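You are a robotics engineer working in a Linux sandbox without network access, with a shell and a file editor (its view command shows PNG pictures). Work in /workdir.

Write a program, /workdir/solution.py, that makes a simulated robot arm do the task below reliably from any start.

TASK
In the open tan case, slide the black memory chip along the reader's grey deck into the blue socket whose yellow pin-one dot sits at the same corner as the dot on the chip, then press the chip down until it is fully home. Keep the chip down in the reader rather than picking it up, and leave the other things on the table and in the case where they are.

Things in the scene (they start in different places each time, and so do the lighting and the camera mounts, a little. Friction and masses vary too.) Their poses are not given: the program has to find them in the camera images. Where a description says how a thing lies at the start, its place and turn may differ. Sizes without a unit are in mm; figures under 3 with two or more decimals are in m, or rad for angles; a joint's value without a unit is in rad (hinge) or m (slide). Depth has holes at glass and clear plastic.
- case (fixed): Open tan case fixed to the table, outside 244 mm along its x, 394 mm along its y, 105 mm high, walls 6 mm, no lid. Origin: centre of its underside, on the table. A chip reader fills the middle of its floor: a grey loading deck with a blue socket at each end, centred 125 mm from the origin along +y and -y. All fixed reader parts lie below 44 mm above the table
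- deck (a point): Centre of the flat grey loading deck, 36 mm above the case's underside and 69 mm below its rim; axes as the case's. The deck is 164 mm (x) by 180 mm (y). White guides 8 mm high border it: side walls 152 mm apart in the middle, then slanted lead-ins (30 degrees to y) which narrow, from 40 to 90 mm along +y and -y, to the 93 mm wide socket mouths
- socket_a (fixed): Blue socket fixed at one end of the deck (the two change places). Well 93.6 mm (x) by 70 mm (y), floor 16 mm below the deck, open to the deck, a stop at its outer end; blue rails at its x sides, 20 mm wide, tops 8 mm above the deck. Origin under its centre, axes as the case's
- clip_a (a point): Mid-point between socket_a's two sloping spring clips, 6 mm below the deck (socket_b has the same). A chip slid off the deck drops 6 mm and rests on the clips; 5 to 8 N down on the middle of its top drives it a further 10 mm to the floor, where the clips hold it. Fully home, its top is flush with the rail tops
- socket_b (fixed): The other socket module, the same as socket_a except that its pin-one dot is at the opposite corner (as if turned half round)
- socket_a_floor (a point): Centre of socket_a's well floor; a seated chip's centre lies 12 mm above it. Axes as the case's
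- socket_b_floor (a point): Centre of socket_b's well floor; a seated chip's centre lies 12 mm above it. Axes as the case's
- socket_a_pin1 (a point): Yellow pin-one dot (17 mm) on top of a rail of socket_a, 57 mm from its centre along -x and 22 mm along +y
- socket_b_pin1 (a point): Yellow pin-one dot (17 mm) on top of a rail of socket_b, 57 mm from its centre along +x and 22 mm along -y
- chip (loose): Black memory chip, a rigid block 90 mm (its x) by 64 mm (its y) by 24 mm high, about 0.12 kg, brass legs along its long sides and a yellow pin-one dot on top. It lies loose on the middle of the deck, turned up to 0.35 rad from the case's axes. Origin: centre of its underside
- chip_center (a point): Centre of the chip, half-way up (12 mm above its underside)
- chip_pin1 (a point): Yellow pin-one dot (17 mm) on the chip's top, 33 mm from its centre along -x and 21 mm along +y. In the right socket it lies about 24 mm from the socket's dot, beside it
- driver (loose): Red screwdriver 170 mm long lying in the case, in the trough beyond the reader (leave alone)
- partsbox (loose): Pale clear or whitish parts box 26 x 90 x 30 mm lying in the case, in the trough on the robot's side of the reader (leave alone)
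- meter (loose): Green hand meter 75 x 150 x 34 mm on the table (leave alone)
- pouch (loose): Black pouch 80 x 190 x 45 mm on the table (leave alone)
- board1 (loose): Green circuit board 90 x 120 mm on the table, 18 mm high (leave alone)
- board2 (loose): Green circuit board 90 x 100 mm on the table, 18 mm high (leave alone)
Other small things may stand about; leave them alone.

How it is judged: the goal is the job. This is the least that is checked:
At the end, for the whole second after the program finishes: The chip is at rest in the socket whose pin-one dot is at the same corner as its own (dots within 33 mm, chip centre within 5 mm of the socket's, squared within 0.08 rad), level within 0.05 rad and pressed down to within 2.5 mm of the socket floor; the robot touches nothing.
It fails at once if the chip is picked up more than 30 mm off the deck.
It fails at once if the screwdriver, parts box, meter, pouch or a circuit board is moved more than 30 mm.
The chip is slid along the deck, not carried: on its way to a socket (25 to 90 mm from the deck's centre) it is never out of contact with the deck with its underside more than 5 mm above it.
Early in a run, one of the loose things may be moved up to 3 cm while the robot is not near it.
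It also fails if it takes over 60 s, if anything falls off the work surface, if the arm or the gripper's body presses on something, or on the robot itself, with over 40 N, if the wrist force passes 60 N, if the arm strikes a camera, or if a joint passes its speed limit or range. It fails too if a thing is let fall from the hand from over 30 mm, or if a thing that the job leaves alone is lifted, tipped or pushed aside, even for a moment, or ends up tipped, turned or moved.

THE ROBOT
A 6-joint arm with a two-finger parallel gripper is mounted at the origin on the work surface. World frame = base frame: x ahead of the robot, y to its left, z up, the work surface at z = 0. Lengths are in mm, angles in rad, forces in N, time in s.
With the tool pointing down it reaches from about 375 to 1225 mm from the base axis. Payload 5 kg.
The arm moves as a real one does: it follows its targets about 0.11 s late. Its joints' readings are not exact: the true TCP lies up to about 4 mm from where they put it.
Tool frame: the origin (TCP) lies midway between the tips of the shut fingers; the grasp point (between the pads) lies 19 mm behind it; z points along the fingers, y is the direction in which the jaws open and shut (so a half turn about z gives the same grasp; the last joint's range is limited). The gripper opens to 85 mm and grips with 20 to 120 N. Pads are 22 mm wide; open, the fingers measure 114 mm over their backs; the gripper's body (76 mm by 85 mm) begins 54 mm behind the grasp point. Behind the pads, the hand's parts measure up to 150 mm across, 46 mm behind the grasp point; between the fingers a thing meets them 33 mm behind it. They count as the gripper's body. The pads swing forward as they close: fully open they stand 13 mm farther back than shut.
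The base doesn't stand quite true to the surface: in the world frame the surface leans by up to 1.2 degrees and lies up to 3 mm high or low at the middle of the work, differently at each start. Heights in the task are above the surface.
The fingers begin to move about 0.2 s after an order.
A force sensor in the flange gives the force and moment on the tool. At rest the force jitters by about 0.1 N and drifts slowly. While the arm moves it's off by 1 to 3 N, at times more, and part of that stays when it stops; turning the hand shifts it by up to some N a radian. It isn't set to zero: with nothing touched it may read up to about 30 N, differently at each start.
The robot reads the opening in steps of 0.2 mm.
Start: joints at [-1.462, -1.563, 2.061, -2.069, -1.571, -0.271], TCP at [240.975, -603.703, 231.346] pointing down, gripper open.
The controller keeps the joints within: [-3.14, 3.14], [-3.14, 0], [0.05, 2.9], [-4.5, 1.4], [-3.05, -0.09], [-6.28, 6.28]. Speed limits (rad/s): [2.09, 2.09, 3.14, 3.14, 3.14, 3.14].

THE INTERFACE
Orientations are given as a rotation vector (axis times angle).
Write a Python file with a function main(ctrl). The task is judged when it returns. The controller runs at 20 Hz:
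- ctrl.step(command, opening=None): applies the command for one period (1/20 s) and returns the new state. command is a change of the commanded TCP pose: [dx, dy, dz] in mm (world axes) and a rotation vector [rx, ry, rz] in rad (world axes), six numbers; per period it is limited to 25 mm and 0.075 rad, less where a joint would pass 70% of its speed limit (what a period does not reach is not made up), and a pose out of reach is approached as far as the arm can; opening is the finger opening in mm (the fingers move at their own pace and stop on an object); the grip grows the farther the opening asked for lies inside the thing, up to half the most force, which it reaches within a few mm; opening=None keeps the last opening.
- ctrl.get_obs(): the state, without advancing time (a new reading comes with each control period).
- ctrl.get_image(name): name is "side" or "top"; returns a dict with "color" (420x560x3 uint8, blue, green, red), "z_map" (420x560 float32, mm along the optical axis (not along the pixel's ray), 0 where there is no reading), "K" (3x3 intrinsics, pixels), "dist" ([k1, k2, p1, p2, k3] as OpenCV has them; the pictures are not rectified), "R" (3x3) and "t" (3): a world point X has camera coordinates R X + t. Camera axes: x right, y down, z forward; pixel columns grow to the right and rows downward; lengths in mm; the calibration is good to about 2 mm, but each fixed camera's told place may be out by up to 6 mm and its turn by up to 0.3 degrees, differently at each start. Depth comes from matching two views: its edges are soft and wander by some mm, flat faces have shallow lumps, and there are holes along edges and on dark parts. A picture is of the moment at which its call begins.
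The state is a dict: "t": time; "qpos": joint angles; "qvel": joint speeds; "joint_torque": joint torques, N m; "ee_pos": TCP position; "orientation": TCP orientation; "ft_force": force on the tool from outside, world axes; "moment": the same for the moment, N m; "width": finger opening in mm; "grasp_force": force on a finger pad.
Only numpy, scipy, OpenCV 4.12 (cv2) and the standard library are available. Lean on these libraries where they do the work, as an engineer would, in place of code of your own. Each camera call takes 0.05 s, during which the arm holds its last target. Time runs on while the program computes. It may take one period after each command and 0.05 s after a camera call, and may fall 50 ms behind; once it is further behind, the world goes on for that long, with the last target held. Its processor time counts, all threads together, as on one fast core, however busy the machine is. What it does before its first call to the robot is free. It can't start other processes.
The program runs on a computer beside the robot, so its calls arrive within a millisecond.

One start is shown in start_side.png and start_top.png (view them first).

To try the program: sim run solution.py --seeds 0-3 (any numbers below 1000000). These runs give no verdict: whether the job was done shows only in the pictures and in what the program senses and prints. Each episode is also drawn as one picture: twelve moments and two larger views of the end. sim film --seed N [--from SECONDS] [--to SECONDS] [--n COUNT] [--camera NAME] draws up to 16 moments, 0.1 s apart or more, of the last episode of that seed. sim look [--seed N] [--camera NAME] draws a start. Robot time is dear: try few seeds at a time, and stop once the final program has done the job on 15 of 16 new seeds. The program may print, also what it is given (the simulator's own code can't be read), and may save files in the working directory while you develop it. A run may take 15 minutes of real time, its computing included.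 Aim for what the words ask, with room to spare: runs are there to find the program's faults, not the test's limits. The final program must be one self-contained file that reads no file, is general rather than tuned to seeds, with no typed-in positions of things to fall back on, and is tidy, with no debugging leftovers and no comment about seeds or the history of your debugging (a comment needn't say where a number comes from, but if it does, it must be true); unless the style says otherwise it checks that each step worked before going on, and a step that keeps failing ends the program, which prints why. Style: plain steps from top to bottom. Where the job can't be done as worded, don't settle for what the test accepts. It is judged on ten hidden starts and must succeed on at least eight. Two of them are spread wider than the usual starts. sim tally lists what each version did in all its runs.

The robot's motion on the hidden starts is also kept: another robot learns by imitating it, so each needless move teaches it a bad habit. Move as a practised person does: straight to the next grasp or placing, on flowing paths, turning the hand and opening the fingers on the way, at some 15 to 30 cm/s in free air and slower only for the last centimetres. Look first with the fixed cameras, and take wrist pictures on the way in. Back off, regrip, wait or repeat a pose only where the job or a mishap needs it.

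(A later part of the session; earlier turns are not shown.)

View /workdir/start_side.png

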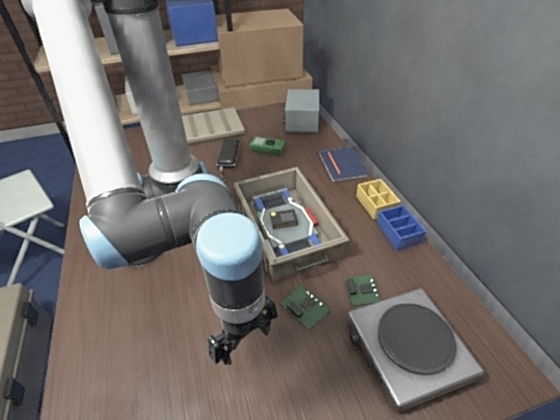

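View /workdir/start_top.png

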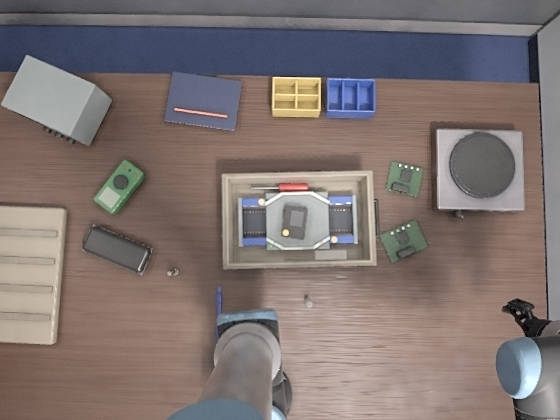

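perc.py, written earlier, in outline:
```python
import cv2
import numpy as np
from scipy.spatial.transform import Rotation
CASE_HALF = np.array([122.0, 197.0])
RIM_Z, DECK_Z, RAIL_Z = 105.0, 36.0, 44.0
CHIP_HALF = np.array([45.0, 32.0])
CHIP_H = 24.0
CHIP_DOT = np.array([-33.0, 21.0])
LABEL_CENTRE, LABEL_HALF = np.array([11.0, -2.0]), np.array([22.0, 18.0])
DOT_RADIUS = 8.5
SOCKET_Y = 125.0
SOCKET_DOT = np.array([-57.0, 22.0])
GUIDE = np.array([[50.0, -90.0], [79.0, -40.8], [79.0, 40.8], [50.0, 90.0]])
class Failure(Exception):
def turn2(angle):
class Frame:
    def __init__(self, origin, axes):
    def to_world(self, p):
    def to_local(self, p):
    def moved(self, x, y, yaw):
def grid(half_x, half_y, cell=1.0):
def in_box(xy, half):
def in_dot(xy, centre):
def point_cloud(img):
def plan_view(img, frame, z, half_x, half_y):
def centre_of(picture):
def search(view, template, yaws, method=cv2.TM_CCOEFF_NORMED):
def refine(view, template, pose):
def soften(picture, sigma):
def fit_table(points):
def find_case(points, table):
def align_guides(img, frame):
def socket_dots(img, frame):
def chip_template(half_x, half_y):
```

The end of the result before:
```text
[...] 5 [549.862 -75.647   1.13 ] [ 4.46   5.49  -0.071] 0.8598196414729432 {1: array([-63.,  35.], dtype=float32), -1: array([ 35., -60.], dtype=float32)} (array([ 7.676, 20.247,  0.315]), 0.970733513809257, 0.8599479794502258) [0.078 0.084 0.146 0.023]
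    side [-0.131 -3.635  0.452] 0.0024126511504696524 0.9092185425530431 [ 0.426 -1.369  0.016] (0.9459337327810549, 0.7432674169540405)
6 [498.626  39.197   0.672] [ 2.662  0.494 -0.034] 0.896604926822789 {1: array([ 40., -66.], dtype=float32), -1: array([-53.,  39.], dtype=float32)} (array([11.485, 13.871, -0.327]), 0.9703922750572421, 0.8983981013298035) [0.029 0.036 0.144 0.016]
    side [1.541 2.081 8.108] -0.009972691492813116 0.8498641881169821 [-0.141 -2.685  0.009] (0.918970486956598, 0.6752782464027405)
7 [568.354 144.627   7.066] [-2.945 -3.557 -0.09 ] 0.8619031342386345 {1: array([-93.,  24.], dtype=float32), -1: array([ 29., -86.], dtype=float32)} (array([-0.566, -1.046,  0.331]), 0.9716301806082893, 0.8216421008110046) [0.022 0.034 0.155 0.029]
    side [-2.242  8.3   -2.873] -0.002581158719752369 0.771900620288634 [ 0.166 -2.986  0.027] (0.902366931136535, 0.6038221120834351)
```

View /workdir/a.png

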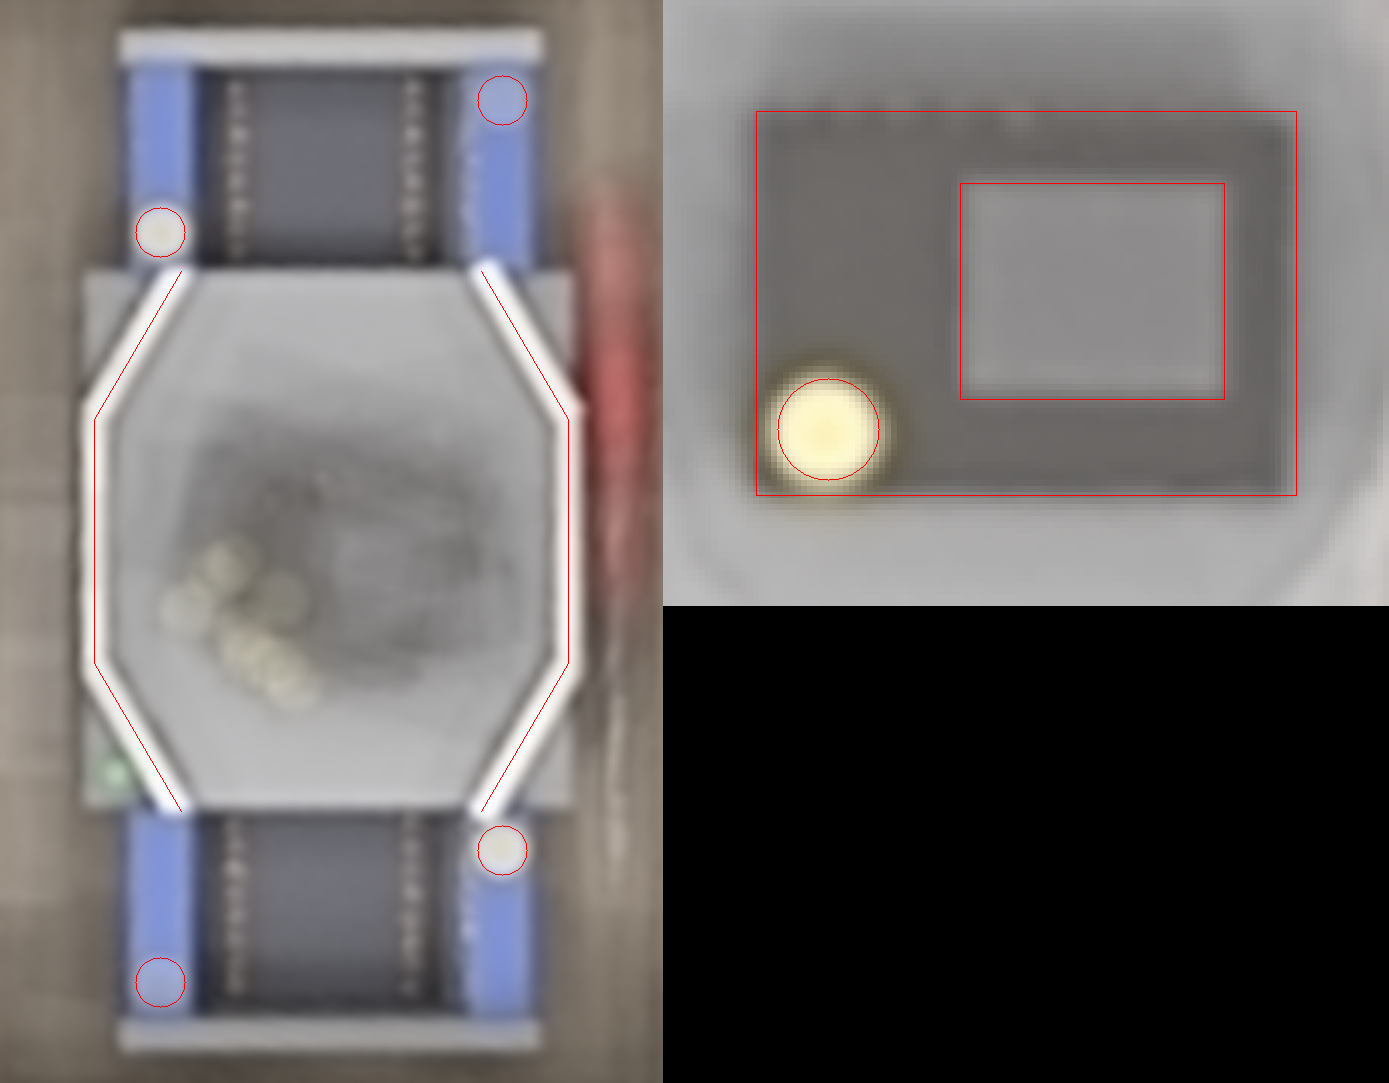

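```bash
cd /workdir; cat > motion.py <<'E'


def locate_reader(img):
    points = point_cloud(img)
    frame, score = align_guides(img, find_case(points, fit_table(points)))
    return frame, score


class Arm:
    def __init__(self, ctrl, frame):
        self.ctrl, self.frame = ctrl, frame
        self.obs = ctrl.get_obs()
        self.pos = self.obs["ee_pos"].copy()
        self.rot = Rotation.from_rotvec(self.obs["orientation"])
        self.zero = self.obs["ft_force"].copy()
        self.base = Rotation.from_matrix(frame.axes) * Rotation.from_euler("xz", [np.pi, np.pi / 2])
        if (self.base * self.rot.inv()).magnitude() > np.pi / 2:
            self.base = self.base * Rotation.from_euler("z", np.pi)
        self.up = frame.axes[:, 2]
        self.target = np.r_[frame.to_local(self.pos), (self.rot * self.base.inv()).as_rotvec() @ self.up]

    def step(self, target):
        self.target = np.array(target, float)
        move = self.frame.to_world(self.target[:3]) - self.pos
        move *= min(1, 24 / max(np.linalg.norm(move), 1e-9))
        turn = (Rotation.from_rotvec(self.target[3] * self.up) * self.base * self.rot.inv()).as_rotvec()
        turn *= min(1, 0.05 / max(np.linalg.norm(turn), 1e-9))
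        self.pos = self.pos + move
        self.rot = Rotation.from_rotvec(turn) * self.rot
        self.obs = self.ctrl.step(np.r_[move, turn], 40)
        LOG.append(np.r_[self.obs['t'], self.target, self.tip, self.force, self.obs['moment'], self.obs['width']])

    @property
    def tip(self):
        return self.frame.to_local(self.obs["ee_pos"])

    @property
    def force(self):
        return (self.obs["ft_force"] - self.zero) @ self.frame.axes

    def tare(self):
        self.zero = self.obs["ft_force"].copy()


def curve(points, speed, end_speed=0.0, accel=700.0):
    u = np.linspace(0, 1, 200)
    path = BPoly(np.array(points)[:, None], [0, 1])(u)
    s = np.r_[0, np.cumsum(np.linalg.norm(np.diff(path[:, :3], axis=0), axis=1))]
    v = np.minimum(speed, np.sqrt(np.minimum(2 * accel * s + 100, accel * (s[-1] - s) + end_speed ** 2 + 100)))
    t = np.r_[0, np.cumsum(2 * np.diff(s) / (v[1:] + v[:-1]))]
    n = int(np.ceil(t[-1] / .05))
    return make_interp_spline(t, path, k=1)(np.linspace(0, t[-1], n + 1)[1:])


def behind(x, y, yaw, z):
    return np.r_[[x, y] + turn2(yaw) @ [0, -43.0], z, yaw]

LOG=[];IM=[]
def main(ctrl):
    np.set_printoptions(precision=2,suppress=True,linewidth=200)
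    img = ctrl.get_image("top")
    seen, s = locate_reader(img)
    chip, cs, _ = find_chip(img, seen)
    d = socket_dots(img, seen)
    if d[1][0] < d[1][1]:
        seen = seen.moved(0, 0, np.pi); chip = chip * [-1, -1, 1]
    print(seen.origin, s, chip, cs, d, ctrl.get_obs()['t'])
    frame = Frame(seen.origin * [1, 1, 0.2], seen.axes)
    arm = Arm(ctrl, frame)
    x0, y0, a0 = chip
    def snap():
        IM.append((arm.obs['t'],arm.tip,ctrl.get_image('top'),ctrl.get_image('side')))
    goal = behind(x0, y0 - 16, a0, DECK_Z + 13)
    p0 = arm.target
    over = goal + [0, 0, 170, 0]
    try:
        for i,p in enumerate(curve([p0, (p0 + over) / 2, over, over-[0,0,30,0], goal], 280, 20)):
            arm.step(p)
            if i>25 and i%5==0: snap()
        for _ in range(4): arm.step(goal)
        arm.tare()
        y = y0 - 16
        while y < 145:
            f = arm.force
            if f[1] < -6: break
            y += .05 * (60 if y < 45 else 35 if y<112 else 15)
            k = np.interp(y, [y0 + 3, max(52, y0 + 25)], [1, 0])
            arm.step(behind(x0 * k, y, a0 * k, DECK_Z + np.interp(y, [50, 80], [13, 6])))
        p = arm.target
        for _ in range(4): arm.step(p)
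        tip=arm.tip
        print('stop', tip[1]+43, arm.force)
        goal = np.array([0, tip[1] + 42, DECK_Z + 24, 0])
        for q in curve([p, p + [0, -10, 15, 0], p + [0, -8, 45, 0], goal + [0, 0, 25, 0], goal], 150, 20):
            arm.step(q)
        snap()
        arm.tare()
        while arm.force[2] < 16 and arm.target[2] > DECK_Z - 5:
            arm.step(arm.target - [0, 0, .6, 0])
        p = arm.target
        for _ in range(5): arm.step(p)
        print('home', arm.tip, arm.force)
        for q in curve([p, p + [0, 0, 110, 0]], 250):
            arm.step(q)
        snap()
    finally:
        import pickle
        pickle.dump((np.array(LOG),IM,seen.origin,seen.axes),open(f'data/r{seen.origin[0]:.0f}_{seen.origin[1]:.0f}.pkl','wb'))
E
(echo "from scipy.interpolate import BPoly, make_interp_spline"; cat perc.py motion.py) > dev1.py; sim run dev1.py --seeds 6,7 || sim run dev1.py --seeds 6-7; ls data pics
```

```text
seed 6: ran (13.07 s, 0.12 s of it while the program computed)
  peaks (forces smoothed over 0.04 s; joint_speed as a share of its limit): {'wrist_N': 39.61, 'joint_speed': 0.29}
  printed:
    [498.62  39.18   0.7 ] 0.8963924456275404 [11.49 13.88 -0.33] 0.9703925683501714 {1: array([ 40., -66.], dtype=float32), -1: array([-53.,  39.], dtype=float32)} 0.1667
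    stop 128.30093157401086 [ -4.95 -25.74   2.91]
    home [  1.34 127.32  46.95] [-11.21  -2.33  38.31]
seed 7: ran (14.27 s, 0.07 s of it while the program computed)
  peaks (forces smoothed over 0.04 s; joint_speed as a share of its limit): {'wrist_N': 42.31, 'joint_speed': 0.3}
  printed:
    [568.35 144.62   7.05] 0.8626759080955068 [0.57 1.03 0.33] 0.9716354127519519 {1: array([-93.,  24.], dtype=float32), -1: array([ 29., -86.], dtype=float32)} 0.125
    stop 128.31291233804765 [ -1.7  -27.51   2.59]
    home [ -1.38 127.46  47.03] [10.62 -3.21 40.7 ]
seed 6 drawn, picture: /workdir/pics/film_10_6.png
seed 7 drawn, picture: /workdir/pics/film_10_7.png
2 run
data:
c0.pkl
c1.pkl
c2.pkl
c3.pkl
c4.pkl
c5.pkl
c6.pkl
c7.pkl
r499_39.pkl
r568_145.pkl

pics:
film_10_6.png
film_10_7.png
```

View /workdir/pics/film_10_6.png

```bash
cd /workdir; cat > t2.py <<'E'
import pickle,numpy as np,cv2,sys
from perc import *
np.set_printoptions(precision=2,suppress=True,linewidth=200)
rows=[]
for f in sys.argv[1:]:
    L,IM,o,ax=pickle.load(open(f,'rb')); F=Frame(o,ax)
    print(f)
    for r in L[L[:,3]<75]: print(' '.join(f'{v:7.2f}' for v in r))
    a=[];b=[]
    for t,tip,top,side in IM:
        print(t,tip,find_chip(top,F))
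        a.append(cv2.resize(plan_view(top,F,60,150,220),None,fx=.55,fy=.55));b.append(cv2.resize(plan_view(side,F,60,150,220),None,fx=.55,fy=.55))
    rows+=[np.hstack(a[-10:]),np.hstack(b[-10:])]
w=max(r.shape[1] for r in rows)
cv2.imwrite('a.png',np.vstack([np.pad(r,((0,0),(0,w-r.shape[1]),(0,0))) for r in rows]).clip(0,255).astype(np.uint8))
E
python3 t2.py data/r499_39.pkl data/r568_145.pkl > log.txt; awk '/r568/{p=1} !p || /array/' log.txt
```

View /workdir/a.png

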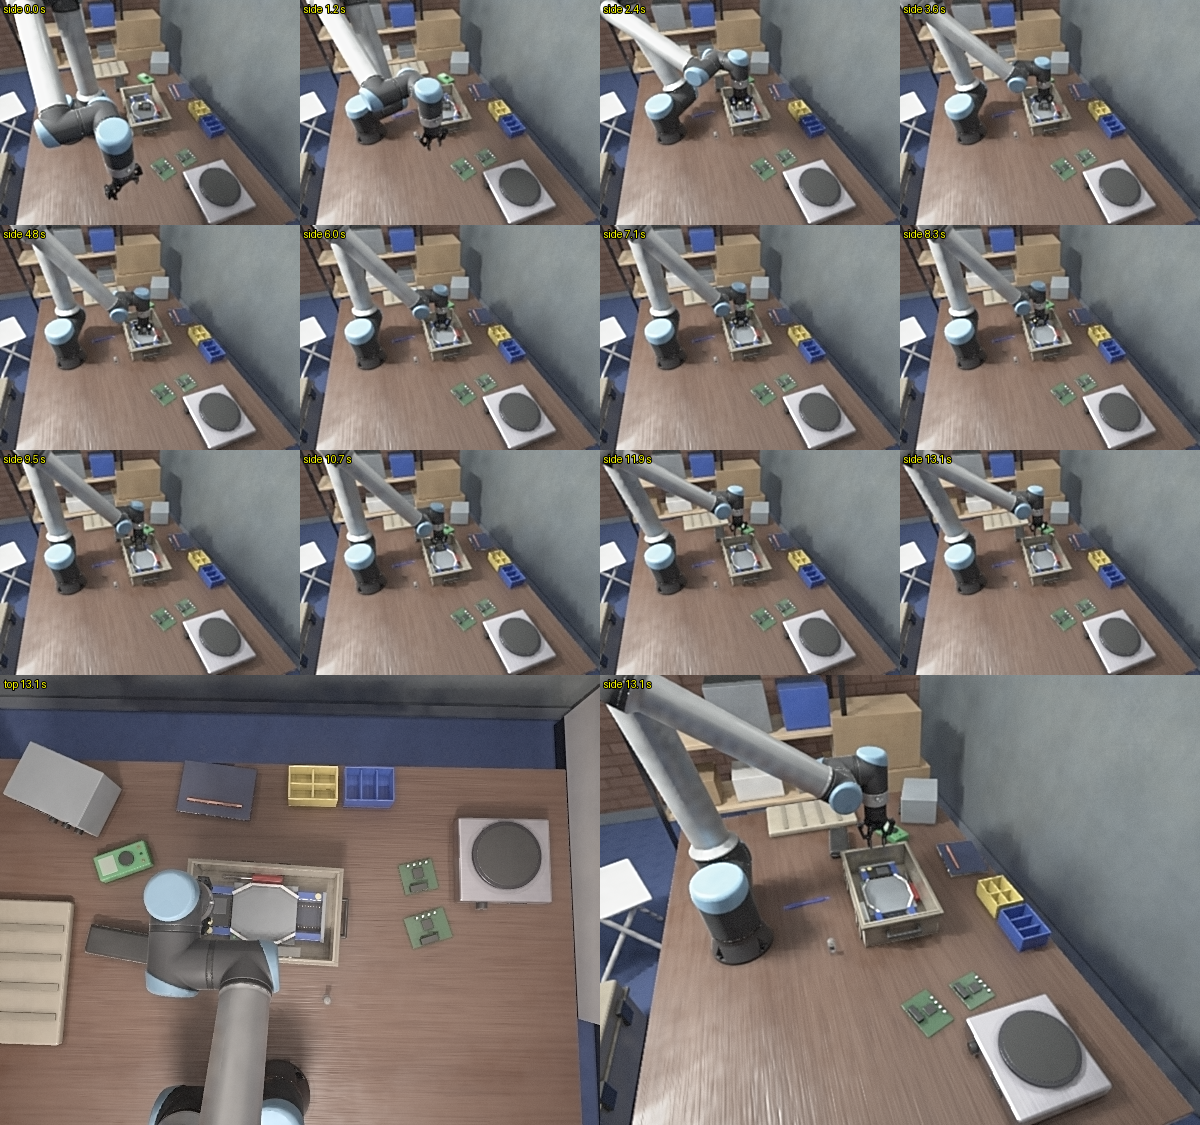

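```text
data/r499_39.pkl
   3.72   -2.36  -42.93   71.21   -0.33   -2.27  -43.37   85.23    1.03   -1.40    0.81    0.54    0.15   -0.11   39.96
   3.77   -2.34  -42.88   65.34   -0.33   -2.23  -43.17   78.55    1.16   -2.07    0.54    0.51    0.13   -0.13   39.96
   3.82   -2.33  -42.86   60.36   -0.33   -2.29  -43.01   72.07    1.61   -2.46   -0.10    0.49    0.14   -0.13   39.96
   3.97   -2.33  -42.85   56.27   -0.33   -2.60  -42.80   61.01    1.51   -0.84    0.22    0.51    0.15   -0.13   39.96
   4.02   -2.33  -42.84   53.05   -0.33   -2.35  -42.85   59.03    1.53   -1.99    0.74    0.50    0.15   -0.13   39.96
   4.07   -2.33  -42.84   50.79   -0.33   -2.26  -42.87   56.32    1.34   -2.03    0.50    0.50    0.14   -0.13   39.96
   4.12   -2.33  -42.84   49.00   -0.33   -2.31  -42.86   53.58    1.22   -1.66   -0.09    0.51    0.16   -0.13   39.96
   4.17   -2.33  -42.84   49.00   -0.33   -2.36  -42.85   51.34    1.38   -1.96   -0.49    0.47    0.15   -0.11   39.96
   4.22   -2.33  -42.84   49.00   -0.33   -2.45  -42.83   49.91    1.77   -1.66   -0.24    0.50    0.14   -0.12   39.96
   4.27   -2.33  -42.84   49.00   -0.33   -2.46  -42.82   49.28    1.51   -1.72    0.49    0.51    0.15   -0.12   39.96
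   4.32   -2.33  -42.84   49.00   -0.33   -2.42  -42.83   49.06    1.49   -1.97    0.34    0.49    0.15   -0.12   39.96
   4.37   -2.33  -39.84   49.00   -0.33   -2.37  -42.71   49.00    0.14   -0.45   -0.32    0.39    0.15   -0.12   39.96
   4.42   -2.33  -36.84   49.00   -0.33   -2.32  -41.64   49.00   -0.43   -0.52   -0.32    0.39    0.15   -0.11   39.96
   4.47   -2.33  -33.84   49.00   -0.33   -2.30  -39.52   49.00   -0.26   -0.79   -0.53    0.42    0.15   -0.10   39.96
   4.52   -2.33  -30.84   49.00   -0.33   -2.30  -36.87   49.00   -0.46   -0.95   -0.20    0.45    0.15   -0.10   39.96
   4.57   -2.33  -27.84   49.00   -0.33   -2.31  -34.00   49.00    0.18   -0.39    0.22    0.48    0.15   -0.12   39.96
   4.62   -2.33  -24.84   49.00   -0.33   -2.31  -31.04   49.00   -0.10   -0.31   -0.50    0.46    0.14   -0.10   39.96
   4.67   -2.22  -22.09   49.00   -0.31   -2.31  -28.06   49.00   -0.10   -0.59    0.33    0.49    0.15   -0.12   39.96
   4.72   -2.05  -19.44   49.00   -0.28   -2.28  -25.17   49.00   -0.42   -0.40   -0.63    0.35    0.13   -0.12   39.96
   4.77   -1.87  -16.76   49.00   -0.25   -2.17  -22.38   49.00   -0.20   -1.37    0.17    0.39    0.17   -0.11   39.96
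   4.82   -1.69  -14.04   49.00   -0.22   -2.02  -19.66   49.01    0.36    0.33    0.00    0.41    0.13   -0.16   39.96
   4.87   -1.49  -11.29   49.00   -0.20   -1.85  -16.96   49.01    0.20   -0.36   -0.42    0.37    0.14   -0.15   39.96
   4.92   -1.29   -8.51   49.00   -0.17   -1.66  -14.24   49.02    0.50   -0.23   -0.64    0.36    0.12   -0.18   39.96
   4.97   -1.09   -5.70   49.00   -0.14   -1.46  -11.49   49.02   -0.13   -0.52    0.02    0.37    0.15   -0.18   39.96
   5.02   -0.88   -2.85   49.00   -0.11   -1.26   -8.71   49.02   -0.14    0.71    0.47    0.39    0.15   -0.21   39.96
   5.07   -0.66    0.03   49.00   -0.08   -1.05   -5.90   49.03   -0.32   -0.36   -0.03    0.37    0.14   -0.21   39.96
   5.12   -0.45    2.95   49.00   -0.06   -0.83   -3.06   49.03    0.61   -0.35   -0.34    0.37    0.14   -0.24   39.96
   5.17   -0.32    4.66   49.00   -0.04   -0.62   -0.22   49.04   -0.01    0.21   -0.32    0.41    0.12   -0.25   39.96
   5.22   -0.19    6.39   49.00   -0.02   -0.44    2.24   49.04   -1.34    0.66   -0.47    0.42    0.15   -0.27   39.96
   5.27   -0.06    8.13   48.74   -0.01   -0.29    4.30   49.03   -0.78    0.25   -0.56    0.39    0.13   -0.29   39.96
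   5.32    0.00    9.88   48.33   -0.00   -0.14    6.17   48.93   -0.38    0.23    0.24    0.40    0.16   -0.28   39.96
   5.37    0.00   11.63   47.92   -0.00   -0.01    7.94   48.72   -0.42   -0.31    0.37    0.29    0.20   -0.29   39.96
   5.42    0.00   13.38   47.51   -0.00    0.06    9.70   48.38   -0.31   -0.06    0.35    0.32    0.17   -0.31   39.96
   5.47    0.00   15.13   47.10   -0.00    0.08   11.46   48.00   -0.29   -0.02    0.84    0.32    0.17   -0.29   39.96
   5.52    0.00   16.88   46.70   -0.00    0.08   13.21   47.59   -0.56    0.17    1.08    0.34    0.16   -0.30   39.96
   5.57    0.00   18.63   46.29   -0.00    0.07   14.97   47.18   -0.18   -0.94    0.69    0.32    0.16   -0.28   39.96
   5.62    0.00   20.38   45.88   -0.00    0.07   16.72   46.77    0.14    0.75    0.77    0.39    0.14   -0.32   39.96
   5.67    0.00   22.13   45.47   -0.00    0.06   18.47   46.36   -0.32    0.29    0.80    0.37    0.18   -0.30   39.96
   5.72    0.00   23.88   45.06   -0.00    0.05   20.22   45.94   -0.75    0.63    0.69    0.38    0.19   -0.29   39.96
   5.77    0.00   25.63   44.65   -0.00    0.05   21.97   45.53   -1.62    0.50    0.76    0.39    0.19   -0.29   39.96
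   5.82    0.00   27.38   44.25   -0.00    0.05   23.73   45.13   -1.24   -0.03    0.46    0.36    0.18   -0.28   39.96
   5.87    0.00   29.13   43.84   -0.00    0.05   25.47   44.72   -0.29    0.45   -0.22    0.36    0.16   -0.30   39.96
   5.92    0.00   30.88   43.43   -0.00    0.05   27.22   44.31   -0.66    0.09    0.31    0.37    0.18   -0.29   39.96
   5.97    0.00   32.63   43.02   -0.00    0.05   28.97   43.90   -0.69    0.84   -0.00    0.37    0.17   -0.30   39.96
   6.02    0.00   34.38   42.61   -0.00    0.05   30.73   43.49   -1.14    0.10    0.08    0.38    0.18   -0.30   39.96
   6.07    0.00   36.13   42.20   -0.00    0.05   32.47   43.08   -0.81    0.50    0.51    0.38    0.18   -0.31   39.96
   6.12    0.00   37.88   42.00   -0.00    0.05   34.23   42.68   -1.17    0.04    0.37    0.37    0.18   -0.30   39.96
   6.17    0.00   39.63   42.00   -0.00    0.04   35.98   42.35   -0.42    0.09    0.09    0.36    0.18   -0.29   39.96
   6.22    0.00   41.38   42.00   -0.00    0.03   37.73   42.15   -0.73    0.60    0.68    0.39    0.18   -0.31   39.96
   6.27    0.00   43.13   42.00   -0.00    0.03   39.48   42.07   -0.87    0.39    0.91    0.37    0.19   -0.30   39.96
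   6.32    0.00   44.88   42.00   -0.00    0.04   41.23   42.04   -0.48    0.77    0.03    0.38    0.19   -0.30   39.96
   6.37    0.00   46.63   42.00   -0.00    0.04   42.98   42.03   -1.02    0.24   -0.05    0.36    0.18   -0.29   39.96
   6.42    0.00   48.38   42.00   -0.00    0.04   44.73   42.03   -1.19   -0.05    0.40    0.34    0.20   -0.26   39.96
   6.47    0.00   50.13   42.00   -0.00    0.05   46.48   42.03   -0.80   -0.36   -0.21    0.36    0.18   -0.27   39.96
   6.52    0.00   51.88   42.00   -0.00    0.05   48.23   42.03   -1.35    0.36   -0.48    0.38    0.20   -0.28   39.96
   6.57    0.00   53.63   42.00   -0.00    0.05   49.98   42.03   -0.77    0.07   -0.11    0.37    0.17   -0.30   39.96
   6.62    0.00   55.38   42.00   -0.00    0.05   51.73   42.03   -0.35   -0.37   -0.48    0.34    0.16   -0.29   39.96
   6.67    0.00   57.13   42.00   -0.00    0.05   53.48   42.03   -0.77    0.35   -0.08    0.37    0.17   -0.30   39.96
   6.72    0.00   58.88   42.00   -0.00    0.05   55.23   42.03   -0.25    0.46    0.07    0.36    0.15   -0.29   39.96
   6.77    0.00   60.63   42.00   -0.00    0.05   56.98   42.03   -0.34    0.74   -0.46    0.39    0.16   -0.30   39.96
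   6.82    0.00   62.38   42.00   -0.00    0.03   58.74   42.02   -0.48    0.81   -0.37    0.43    0.17   -0.30   39.96
   6.87    0.00   64.13   42.00   -0.00    0.00   60.49   42.00   -0.40    0.51   -0.61    0.45    0.17   -0.30   39.96
   6.92    0.00   65.88   42.00   -0.00   -0.01   62.24   41.99   -0.98    0.23   -0.31    0.43    0.19   -0.29   39.96
   6.97    0.00   67.63   42.00   -0.00   -0.01   63.99   41.99   -0.47    0.54   -0.29    0.42    0.17   -0.30   39.96
   7.02    0.00   69.38   42.00   -0.00   -0.01   65.74   41.99   -1.24    0.43   -0.15    0.39    0.21   -0.29   39.96
   7.07    0.00   70.13   42.00   -0.00   -0.01   67.45   41.98   -1.07    0.88   -0.43    0.42    0.18   -0.29   39.96
   7.12    0.00   70.88   42.00   -0.00   -0.01   68.84   41.99   -1.03    0.77   -0.47    0.41    0.18   -0.28   39.96
   7.17    0.00   71.63   42.00   -0.00   -0.02   69.88   41.99   -0.77   -0.04   -0.43    0.39    0.19   -0.28   39.96
   7.22    0.00   72.38   42.00   -0.00   -0.02   70.75   41.98   -0.70    0.07   -0.44    0.38    0.19   -0.28   39.96
   7.27    0.00   73.13   42.00   -0.00   -0.02   71.54   41.98   -0.67    0.62   -0.31    0.39    0.18   -0.29   39.96
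   7.32    0.00   73.88   42.00   -0.00   -0.02   72.31   41.98   -0.94    0.91    0.09    0.40    0.19   -0.30   39.96
   7.37    0.00   74.63   42.00   -0.00   -0.02   73.06   41.98   -0.82    0.17   -0.16    0.39    0.20   -0.29   39.96
   7.42    0.00   75.38   42.00   -0.00   -0.02   73.81   41.98   -0.41    0.56   -0.44    0.37    0.17   -0.30   39.96
   7.47    0.00   76.13   42.00   -0.00   -0.02   74.56   41.98   -0.54   -0.07   -0.41    0.38    0.18   -0.29   39.96
   7.52    0.00   76.88   42.00   -0.00   -0.02   75.31   41.98   -0.45   -0.14   -0.81    0.38    0.18   -0.30   39.96
   7.57    0.00   77.63   42.00   -0.00   -0.02   76.06   41.98   -0.62   -0.32   -0.65    0.37    0.18   -0.29   39.96
   7.62    0.00   78.38   42.00   -0.00   -0.02   76.81   41.98   -0.63    0.06   -0.69    0.38    0.18   -0.29   39.96
   7.67    0.00   79.13   42.00   -0.00   -0.02   77.56   41.98   -0.25    0.46   -0.45    0.38    0.18   -0.31   39.96
   7.72    0.00   79.88   42.00   -0.00   -0.02   78.31   41.98   -0.42    0.59    0.01    0.40    0.18   -0.31   39.96
   7.77    0.00   80.63   42.00   -0.00   -0.02   79.06   41.98   -0.34    0.39   -0.41    0.38    0.17   -0.30   39.96
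   7.82    0.00   81.38   42.00   -0.00   -0.02   79.81   41.98   -0.48    0.75   -0.45    0.47    0.17   -0.30   39.96
   7.87    0.00   82.13   42.00   -0.00   -0.03   80.56   41.98   -1.09    0.40    0.05    0.36    0.25   -0.30   39.96
   7.92    0.00   82.88   42.00   -0.00   -0.04   81.30   41.97   -1.14    0.06   -0.41    0.33    0.26   -0.30   39.96
   7.97    0.00   83.63   42.00   -0.00   -0.03   82.05   41.98   -0.98    0.12    0.03    0.35    0.26   -0.30   39.96
   8.02    0.00   84.38   42.00   -0.00   -0.02   82.80   41.98   -0.68    0.09   -0.34    0.33    0.23   -0.30   39.96
   8.07    0.00   85.13   42.00   -0.00   -0.02   83.55   41.99   -1.27   -0.25   -0.62    0.32    0.23   -0.29   39.96
   8.12    0.00   85.88   42.00   -0.00   -0.01   84.30   41.99   -1.31   -0.17   -0.18    0.32    0.25   -0.30   39.96
   8.17    0.00   86.63   42.00   -0.00   -0.03   84.96   41.98   -2.51   -9.28    0.61   -2.21    0.71   -0.44   39.96
   8.22    0.00   86.63   42.00   -0.00   -0.02   85.19   41.99   -4.01  -19.66    2.18   -5.05    1.27   -0.51   39.96
   8.27    0.00   86.63   42.00   -0.00   -0.03   85.27   41.98   -4.43  -24.03    2.58   -6.27    1.51   -0.47   39.96
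   8.32    0.00   86.63   42.00   -0.00   -0.02   85.30   41.99   -4.79  -25.24    2.96   -6.66    1.62   -0.45   39.96
   8.37    0.00   86.63   42.00   -0.00   -0.02   85.30   41.98   -4.95  -25.74    2.91   -6.76    1.66   -0.44   39.96
   8.42    0.00   85.91   43.14    0.00   -0.02   85.26   42.02   -4.28  -24.40    1.96   -6.46    1.46   -0.45   39.96
   8.47    0.00   84.53   45.85    0.00   -0.06   85.10   42.45   -2.44  -16.37   -0.66   -4.30    0.75   -0.49   39.96
   8.52    0.00   83.04   50.34    0.00   -0.09   84.83   43.85   -0.57   -2.29   -1.46   -0.54    0.18   -0.37   39.96
   8.57    0.00   82.42   56.73    0.00   -0.19   84.20   46.62   -0.99    0.76   -1.63    0.31    0.23   -0.31   39.96
   8.62    0.00   83.97   63.92    0.00   -0.24   83.40   51.02   -0.71    0.58   -1.43    0.42    0.17   -0.32   39.96
   8.67    0.00   87.96   70.09    0.00   -0.20   83.57   56.83   -0.85   -0.30   -0.79    0.34    0.19   -0.30   39.96
   8.72    0.00   93.85   74.50    0.00   -0.03   85.36   63.12   -0.65   -0.52    0.87    0.32    0.16   -0.30   39.96
   8.92    0.00  119.76   73.49    0.00    0.46  107.40   76.31   -1.00    1.09    0.75    0.54    0.17   -0.29   39.96
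   8.97    0.00  123.47   70.27    0.00    0.38  113.47   75.31    0.13    1.84    0.50    0.60    0.17   -0.31   39.96
   9.02    0.00  125.73   66.89    0.00    0.30  118.50   73.19   -0.01    2.40    1.01    0.61    0.17   -0.30   39.96
   9.07    0.00  126.83   63.87    0.00    0.21  122.24   70.34   -0.26    1.54    0.05    0.61    0.17   -0.30   39.96
   9.12    0.00  127.23   61.53    0.00    0.10  124.71   67.26   -0.78    1.80   -0.66    0.58    0.16   -0.30   39.96
   9.17    0.00  127.30   60.00    0.00    0.00  126.13   64.42   -1.45    1.02    0.01    0.56    0.20   -0.28   39.96
   9.32    0.00  127.30   59.40    0.00   -0.14  127.24   60.22    1.14   -0.70    0.10    0.50    0.18   -0.30   39.96
   9.37    0.00  127.30   58.80    0.00   -0.06  127.28   59.83    1.37   -0.72   -0.10    0.49    0.17   -0.29   39.96
   9.42    0.00  127.30   58.20    0.00   -0.02  127.30   59.35    1.42   -0.79   -0.33    0.49    0.17   -0.29   39.96
   9.47    0.00  127.30   57.60    0.00   -0.00  127.30   58.81    0.97   -0.78   -0.12    0.48    0.17   -0.28   39.96
   9.52    0.00  127.30   57.00    0.00    0.00  127.31   58.23    0.88   -0.76   -0.00    0.49    0.17   -0.28   39.96
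   9.57    0.00  127.30   56.40    0.00   -0.00  127.30   57.64    1.40   -0.12    0.22    0.50    0.18   -0.30   39.96
   9.62    0.00  127.30   55.80    0.00    0.05  127.31   57.08    1.12   -0.22    2.65    0.50    0.14   -0.30   39.96
   9.67    0.00  127.30   55.20    0.00    0.14  127.31   56.55    1.27   -0.24    2.51    0.51    0.15   -0.30   39.96
   9.72    0.00  127.30   54.60    0.00    0.20  127.31   56.00    0.72   -0.13    3.18    0.51    0.22   -0.31   39.96
   9.77    0.00  127.30   54.00    0.00    0.25  127.31   55.44    0.62   -0.22    3.68    0.51    0.22   -0.30   39.96
   9.82    0.00  127.30   53.40    0.00    0.27  127.31   54.86    0.34    0.03    3.84    0.50    0.23   -0.30   39.96
   9.87    0.00  127.30   52.80    0.00    0.28  127.31   54.27    0.28    0.33    3.89    0.52    0.23   -0.30   39.96
   9.92    0.00  127.30   52.20    0.00    0.30  127.31   53.69    0.05    0.43    4.26    0.51    0.24   -0.31   39.96
   9.97    0.00  127.30   51.60    0.00    0.32  127.32   53.10    0.25    0.51    4.47    0.52    0.23   -0.32   39.96
  10.02    0.00  127.30   51.00    0.00    0.34  127.32   52.51    0.57    0.67    4.85    0.52    0.24   -0.32   39.96
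  10.07    0.00  127.30   50.40    0.00    0.35  127.31   51.93    0.21    0.92    5.53    0.55    0.25   -0.34   39.96
  10.12    0.00  127.30   49.80    0.00    0.37  127.32   51.34    0.17    0.51    5.86    0.53    0.26   -0.31   39.96
  10.17    0.00  127.30   49.20    0.00    0.38  127.31   50.75    0.28    0.27    6.20    0.52    0.27   -0.30   39.96
  10.22    0.00  127.30   48.60    0.00    0.40  127.32   50.17    0.63   -0.01    6.54    0.51    0.26   -0.31   39.96
  10.27    0.00  127.30   48.00    0.00    0.42  127.32   49.58    0.57    0.10    6.10    0.51    0.25   -0.30   39.96
  10.32    0.00  127.30   47.40    0.00    0.42  127.32   48.99    1.00   -0.05    1.27    0.53    0.08   -0.29   39.96
  10.37    0.00  127.30   46.80    0.00    0.15  127.31   48.18   -0.11   -0.03    0.15    0.52    0.26   -0.29   39.96
  10.42    0.00  127.30   46.20    0.00    0.07  127.31   47.51   -0.04   -0.23    1.04    0.53    0.22   -0.29   39.96
  10.47    0.00  127.30   45.60    0.00    0.27  127.30   47.10   -6.27   -0.98   23.12    0.26    2.24   -0.31   39.96
  10.52    0.00  127.30   45.60    0.00    0.78  127.30   46.99   -9.17   -1.54   34.03    0.15    3.33   -0.30   39.96
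  10.57    0.00  127.30   45.60    0.00    1.12  127.31   46.96  -10.38   -2.31   37.44    0.09    3.76   -0.30   39.96
  10.62    0.00  127.30   45.60    0.00    1.27  127.31   46.95  -10.83   -2.21   38.26    0.08    3.89   -0.30   39.96
  10.67    0.00  127.30   45.60    0.00    1.32  127.32   46.95  -11.08   -2.30   38.15    0.06    3.90   -0.30   39.96
  10.72    0.00  127.30   45.60    0.00    1.34  127.32   46.95  -11.21   -2.33   38.31    0.06    3.92   -0.30   39.96
  10.77    0.00  127.30   46.94    0.00    1.33  127.32   46.99   -9.71   -2.01   34.05    0.12    3.42   -0.30   39.96
  10.82    0.00  127.30   49.93    0.00    1.12  127.32   47.29    2.50   -0.33    4.16    0.39   -0.09   -0.29   39.96
  10.87    0.00  127.30   54.60    0.00    0.29  127.30   48.16    0.43    0.10   -1.37    0.50    0.22   -0.30   39.96
  10.92    0.00  127.30   60.95    0.00   -0.12  127.28   50.79    0.38   -0.10   -1.29    0.48    0.19   -0.28   39.96
  10.97    0.00  127.30   68.97    0.00   -0.23  127.27   55.25    0.52   -0.56   -1.79    0.48    0.17   -0.30   39.96
1.7167 [-107.11 -326.57  220.01] (array([11.06, 13.47, -0.34]), 0.9678848371779792, 0.8932768106460571)
2.0667 [ -82.93 -261.3   215.79] (array([11.04, 13.54, -0.34]), 0.9651772640754966, 0.8976434469223022)
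2.4167 [ -58.87 -196.49  208.95] (array([11.26, 13.63, -0.34]), 0.9670962036934532, 0.9045240879058838)
2.7667 [ -35.1  -132.53  196.37] (array([11.19, 13.67, -0.34]), 0.9665546479788495, 0.903161346912384)
3.1167 [-13.27 -74.27 167.62] (array([ 1.31,  9.75, -0.7 ]), 0.2775147213721388, 0.4805489480495453)
3.4667 [ -3.3  -46.47 114.31] (array([-16.41,  70.13,   0.33]), 0.5464305402875249, 0.44709476828575134)
3.8167 [ -2.29 -43.01  72.07] (array([-16.71,  68.13,   0.26]), 0.5481003899116939, 0.44674795866012573)
9.1667 [  0.   126.13  64.42] (array([38.55, 85.12, -0.7 ]), 0.29345980804668087, 0.27689647674560547)
11.6667 [  0.18 127.32 152.32] (array([-14.99, -74.52,   0.74]), 0.39812401553887816, 0.28614723682403564)
1.675 [149.91 439.37 233.51] (array([-12.74,  -2.18,   0.71]), 0.4110961716557437, 0.43190523982048035)
2.025 [131.57 372.43 230.26] (array([-12.82,  -2.29,   0.71]), 0.40915393225903457, 0.42900943756103516)
2.375 [113.29 305.75 226.45] (array([-12.69,  -2.23,   0.71]), 0.4156505266070767, 0.43410947918891907)
2.725 [ 95.02 239.15 221.8 ] (array([-12.72,  -2.28,   0.71]), 0.408097335285236, 0.4276907444000244)
3.075 [ 76.77 172.65 215.62] (array([-12.73,  -2.32,   0.71]), 0.4074000859100264, 0.42803341150283813)
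3.425 [ 58.6  106.43 206.83] (array([ -0.83, -18.61,   0.12]), 0.3868123406895652, 0.36531808972358704)
3.775 [ 40.64  41.1  192.71] (array([-27.61, -56.7 ,   0.82]), 0.6017183913572296, 0.36476853489875793)
4.125 [ 23.91 -19.31 164.69] (array([ 36.06, -60.09,   0.04]), 0.37120798569566527, 0.3454138934612274)
4.475 [ 15.46 -51.11 113.8 ] (array([-12.06,  -2.01,   0.73]), 0.3972814284441835, 0.41267824172973633)
4.825 [ 14.52 -55.46  71.93] (array([-12.15,  -2.2 ,   0.73]), 0.39642440389814626, 0.4012707769870758)
10.375 [ -0.04 126.16  64.4 ] (array([43.64, 72.04,  0.5 ]), 0.5757831972171048, 0.4720529317855835)
12.875 [ -0.18 127.33 152.32] (array([28.15, 52.08,  0.5 ]), 0.5880957186562136, 0.4669915437698364)
```

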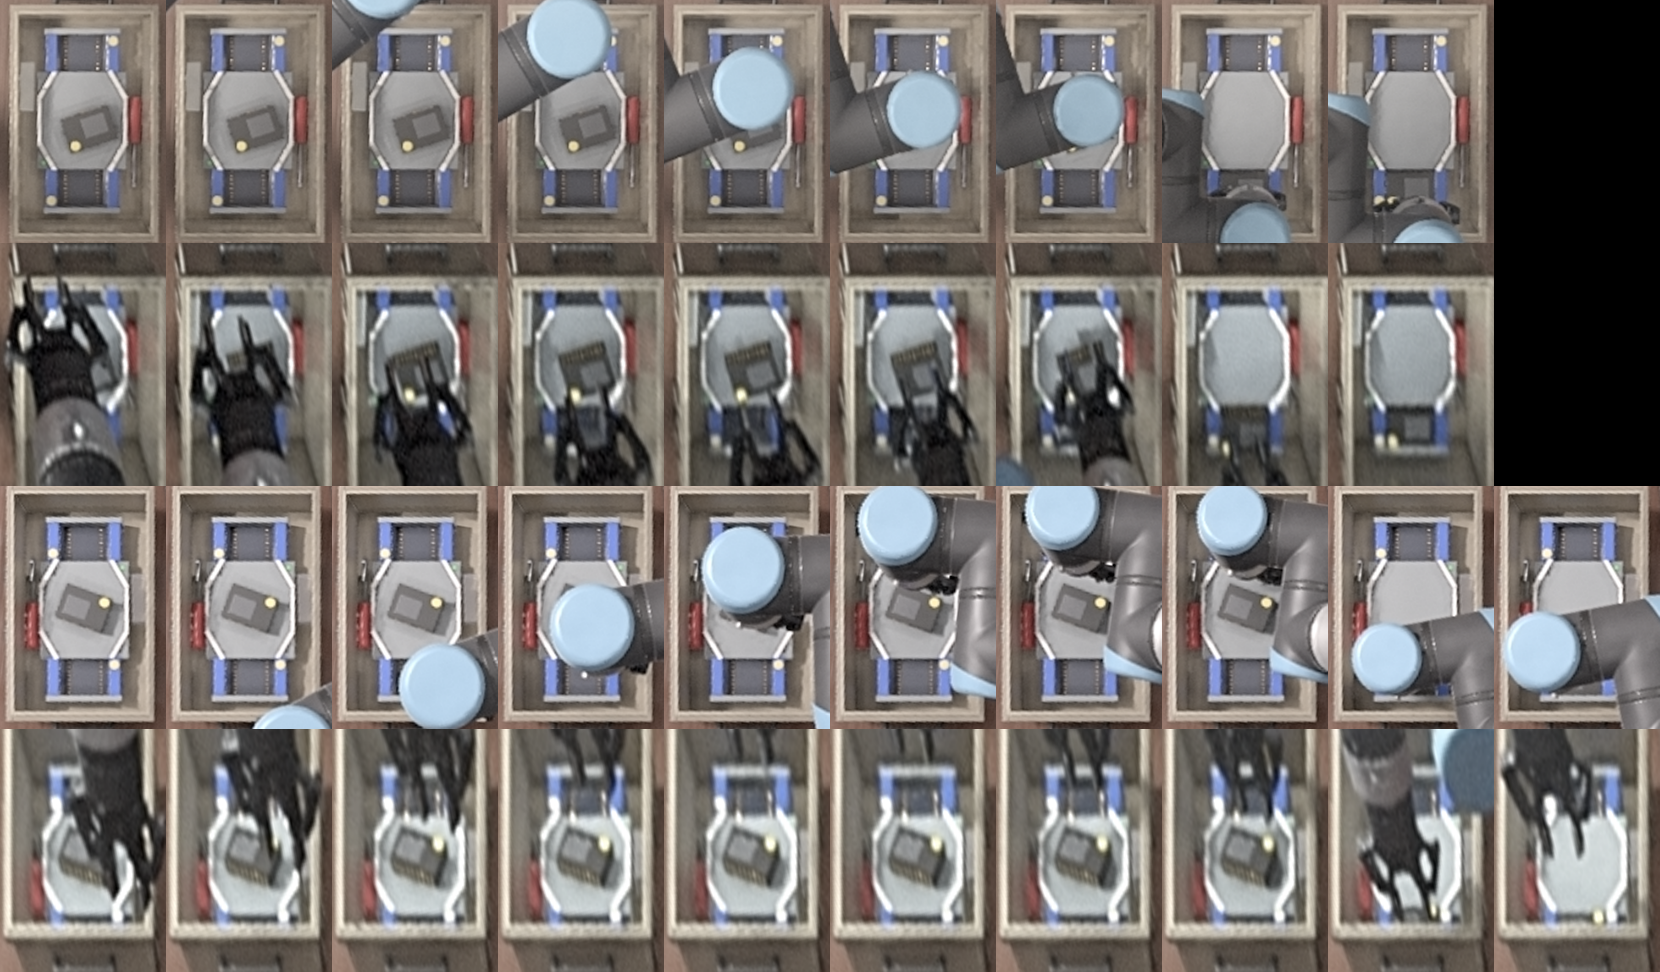

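```bash
cd /workdir; cat > watch.py <<'E'
import numpy as np, cv2, pickle
def main(ctrl):
    first=ctrl.get_image('top'); prev=cv2.blur(first['color'],(3,3)).astype(int)
    for i in range(22):
        for _ in range(4): o=ctrl.step([0]*6)
        im=ctrl.get_image('top'); c=cv2.blur(im['color'],(3,3)).astype(int)
        m=np.abs(c-prev).max(-1)>25; prev=c
        if m.sum()>8: print(round(o['t'],2),m.sum(),np.argwhere(m).mean(0).round())
    pickle.dump({'top':[first,im]},open(f"data/w{abs(first['t'][0]):.2f}.pkl",'wb'))
E
sim run watch.py --seeds 10-17 | grep -v peaks
```

```text
seed 10: ran (6.85 s)
seed 11: ran (6.85 s)
seed 12: ran (6.85 s)
seed 13: ran (6.85 s)
seed 14: ran (6.85 s)
seed 15: ran (6.85 s)
seed 16: ran (6.85 s)
seed 17: ran (6.85 s)
seed 10 drawn, picture: /workdir/pics/film_18_10.png
seed 11 drawn, picture: /workdir/pics/film_18_11.png
seed 12 drawn, picture: /workdir/pics/film_18_12.png
seed 13 drawn, picture: /workdir/pics/film_18_13.png
seed 14 drawn, picture: /workdir/pics/film_18_14.png
seed 15 drawn, picture: /workdir/pics/film_18_15.png
seed 16 drawn, picture: /workdir/pics/film_18_16.png
seed 17 drawn, picture: /workdir/pics/film_18_17.png
8 run
```

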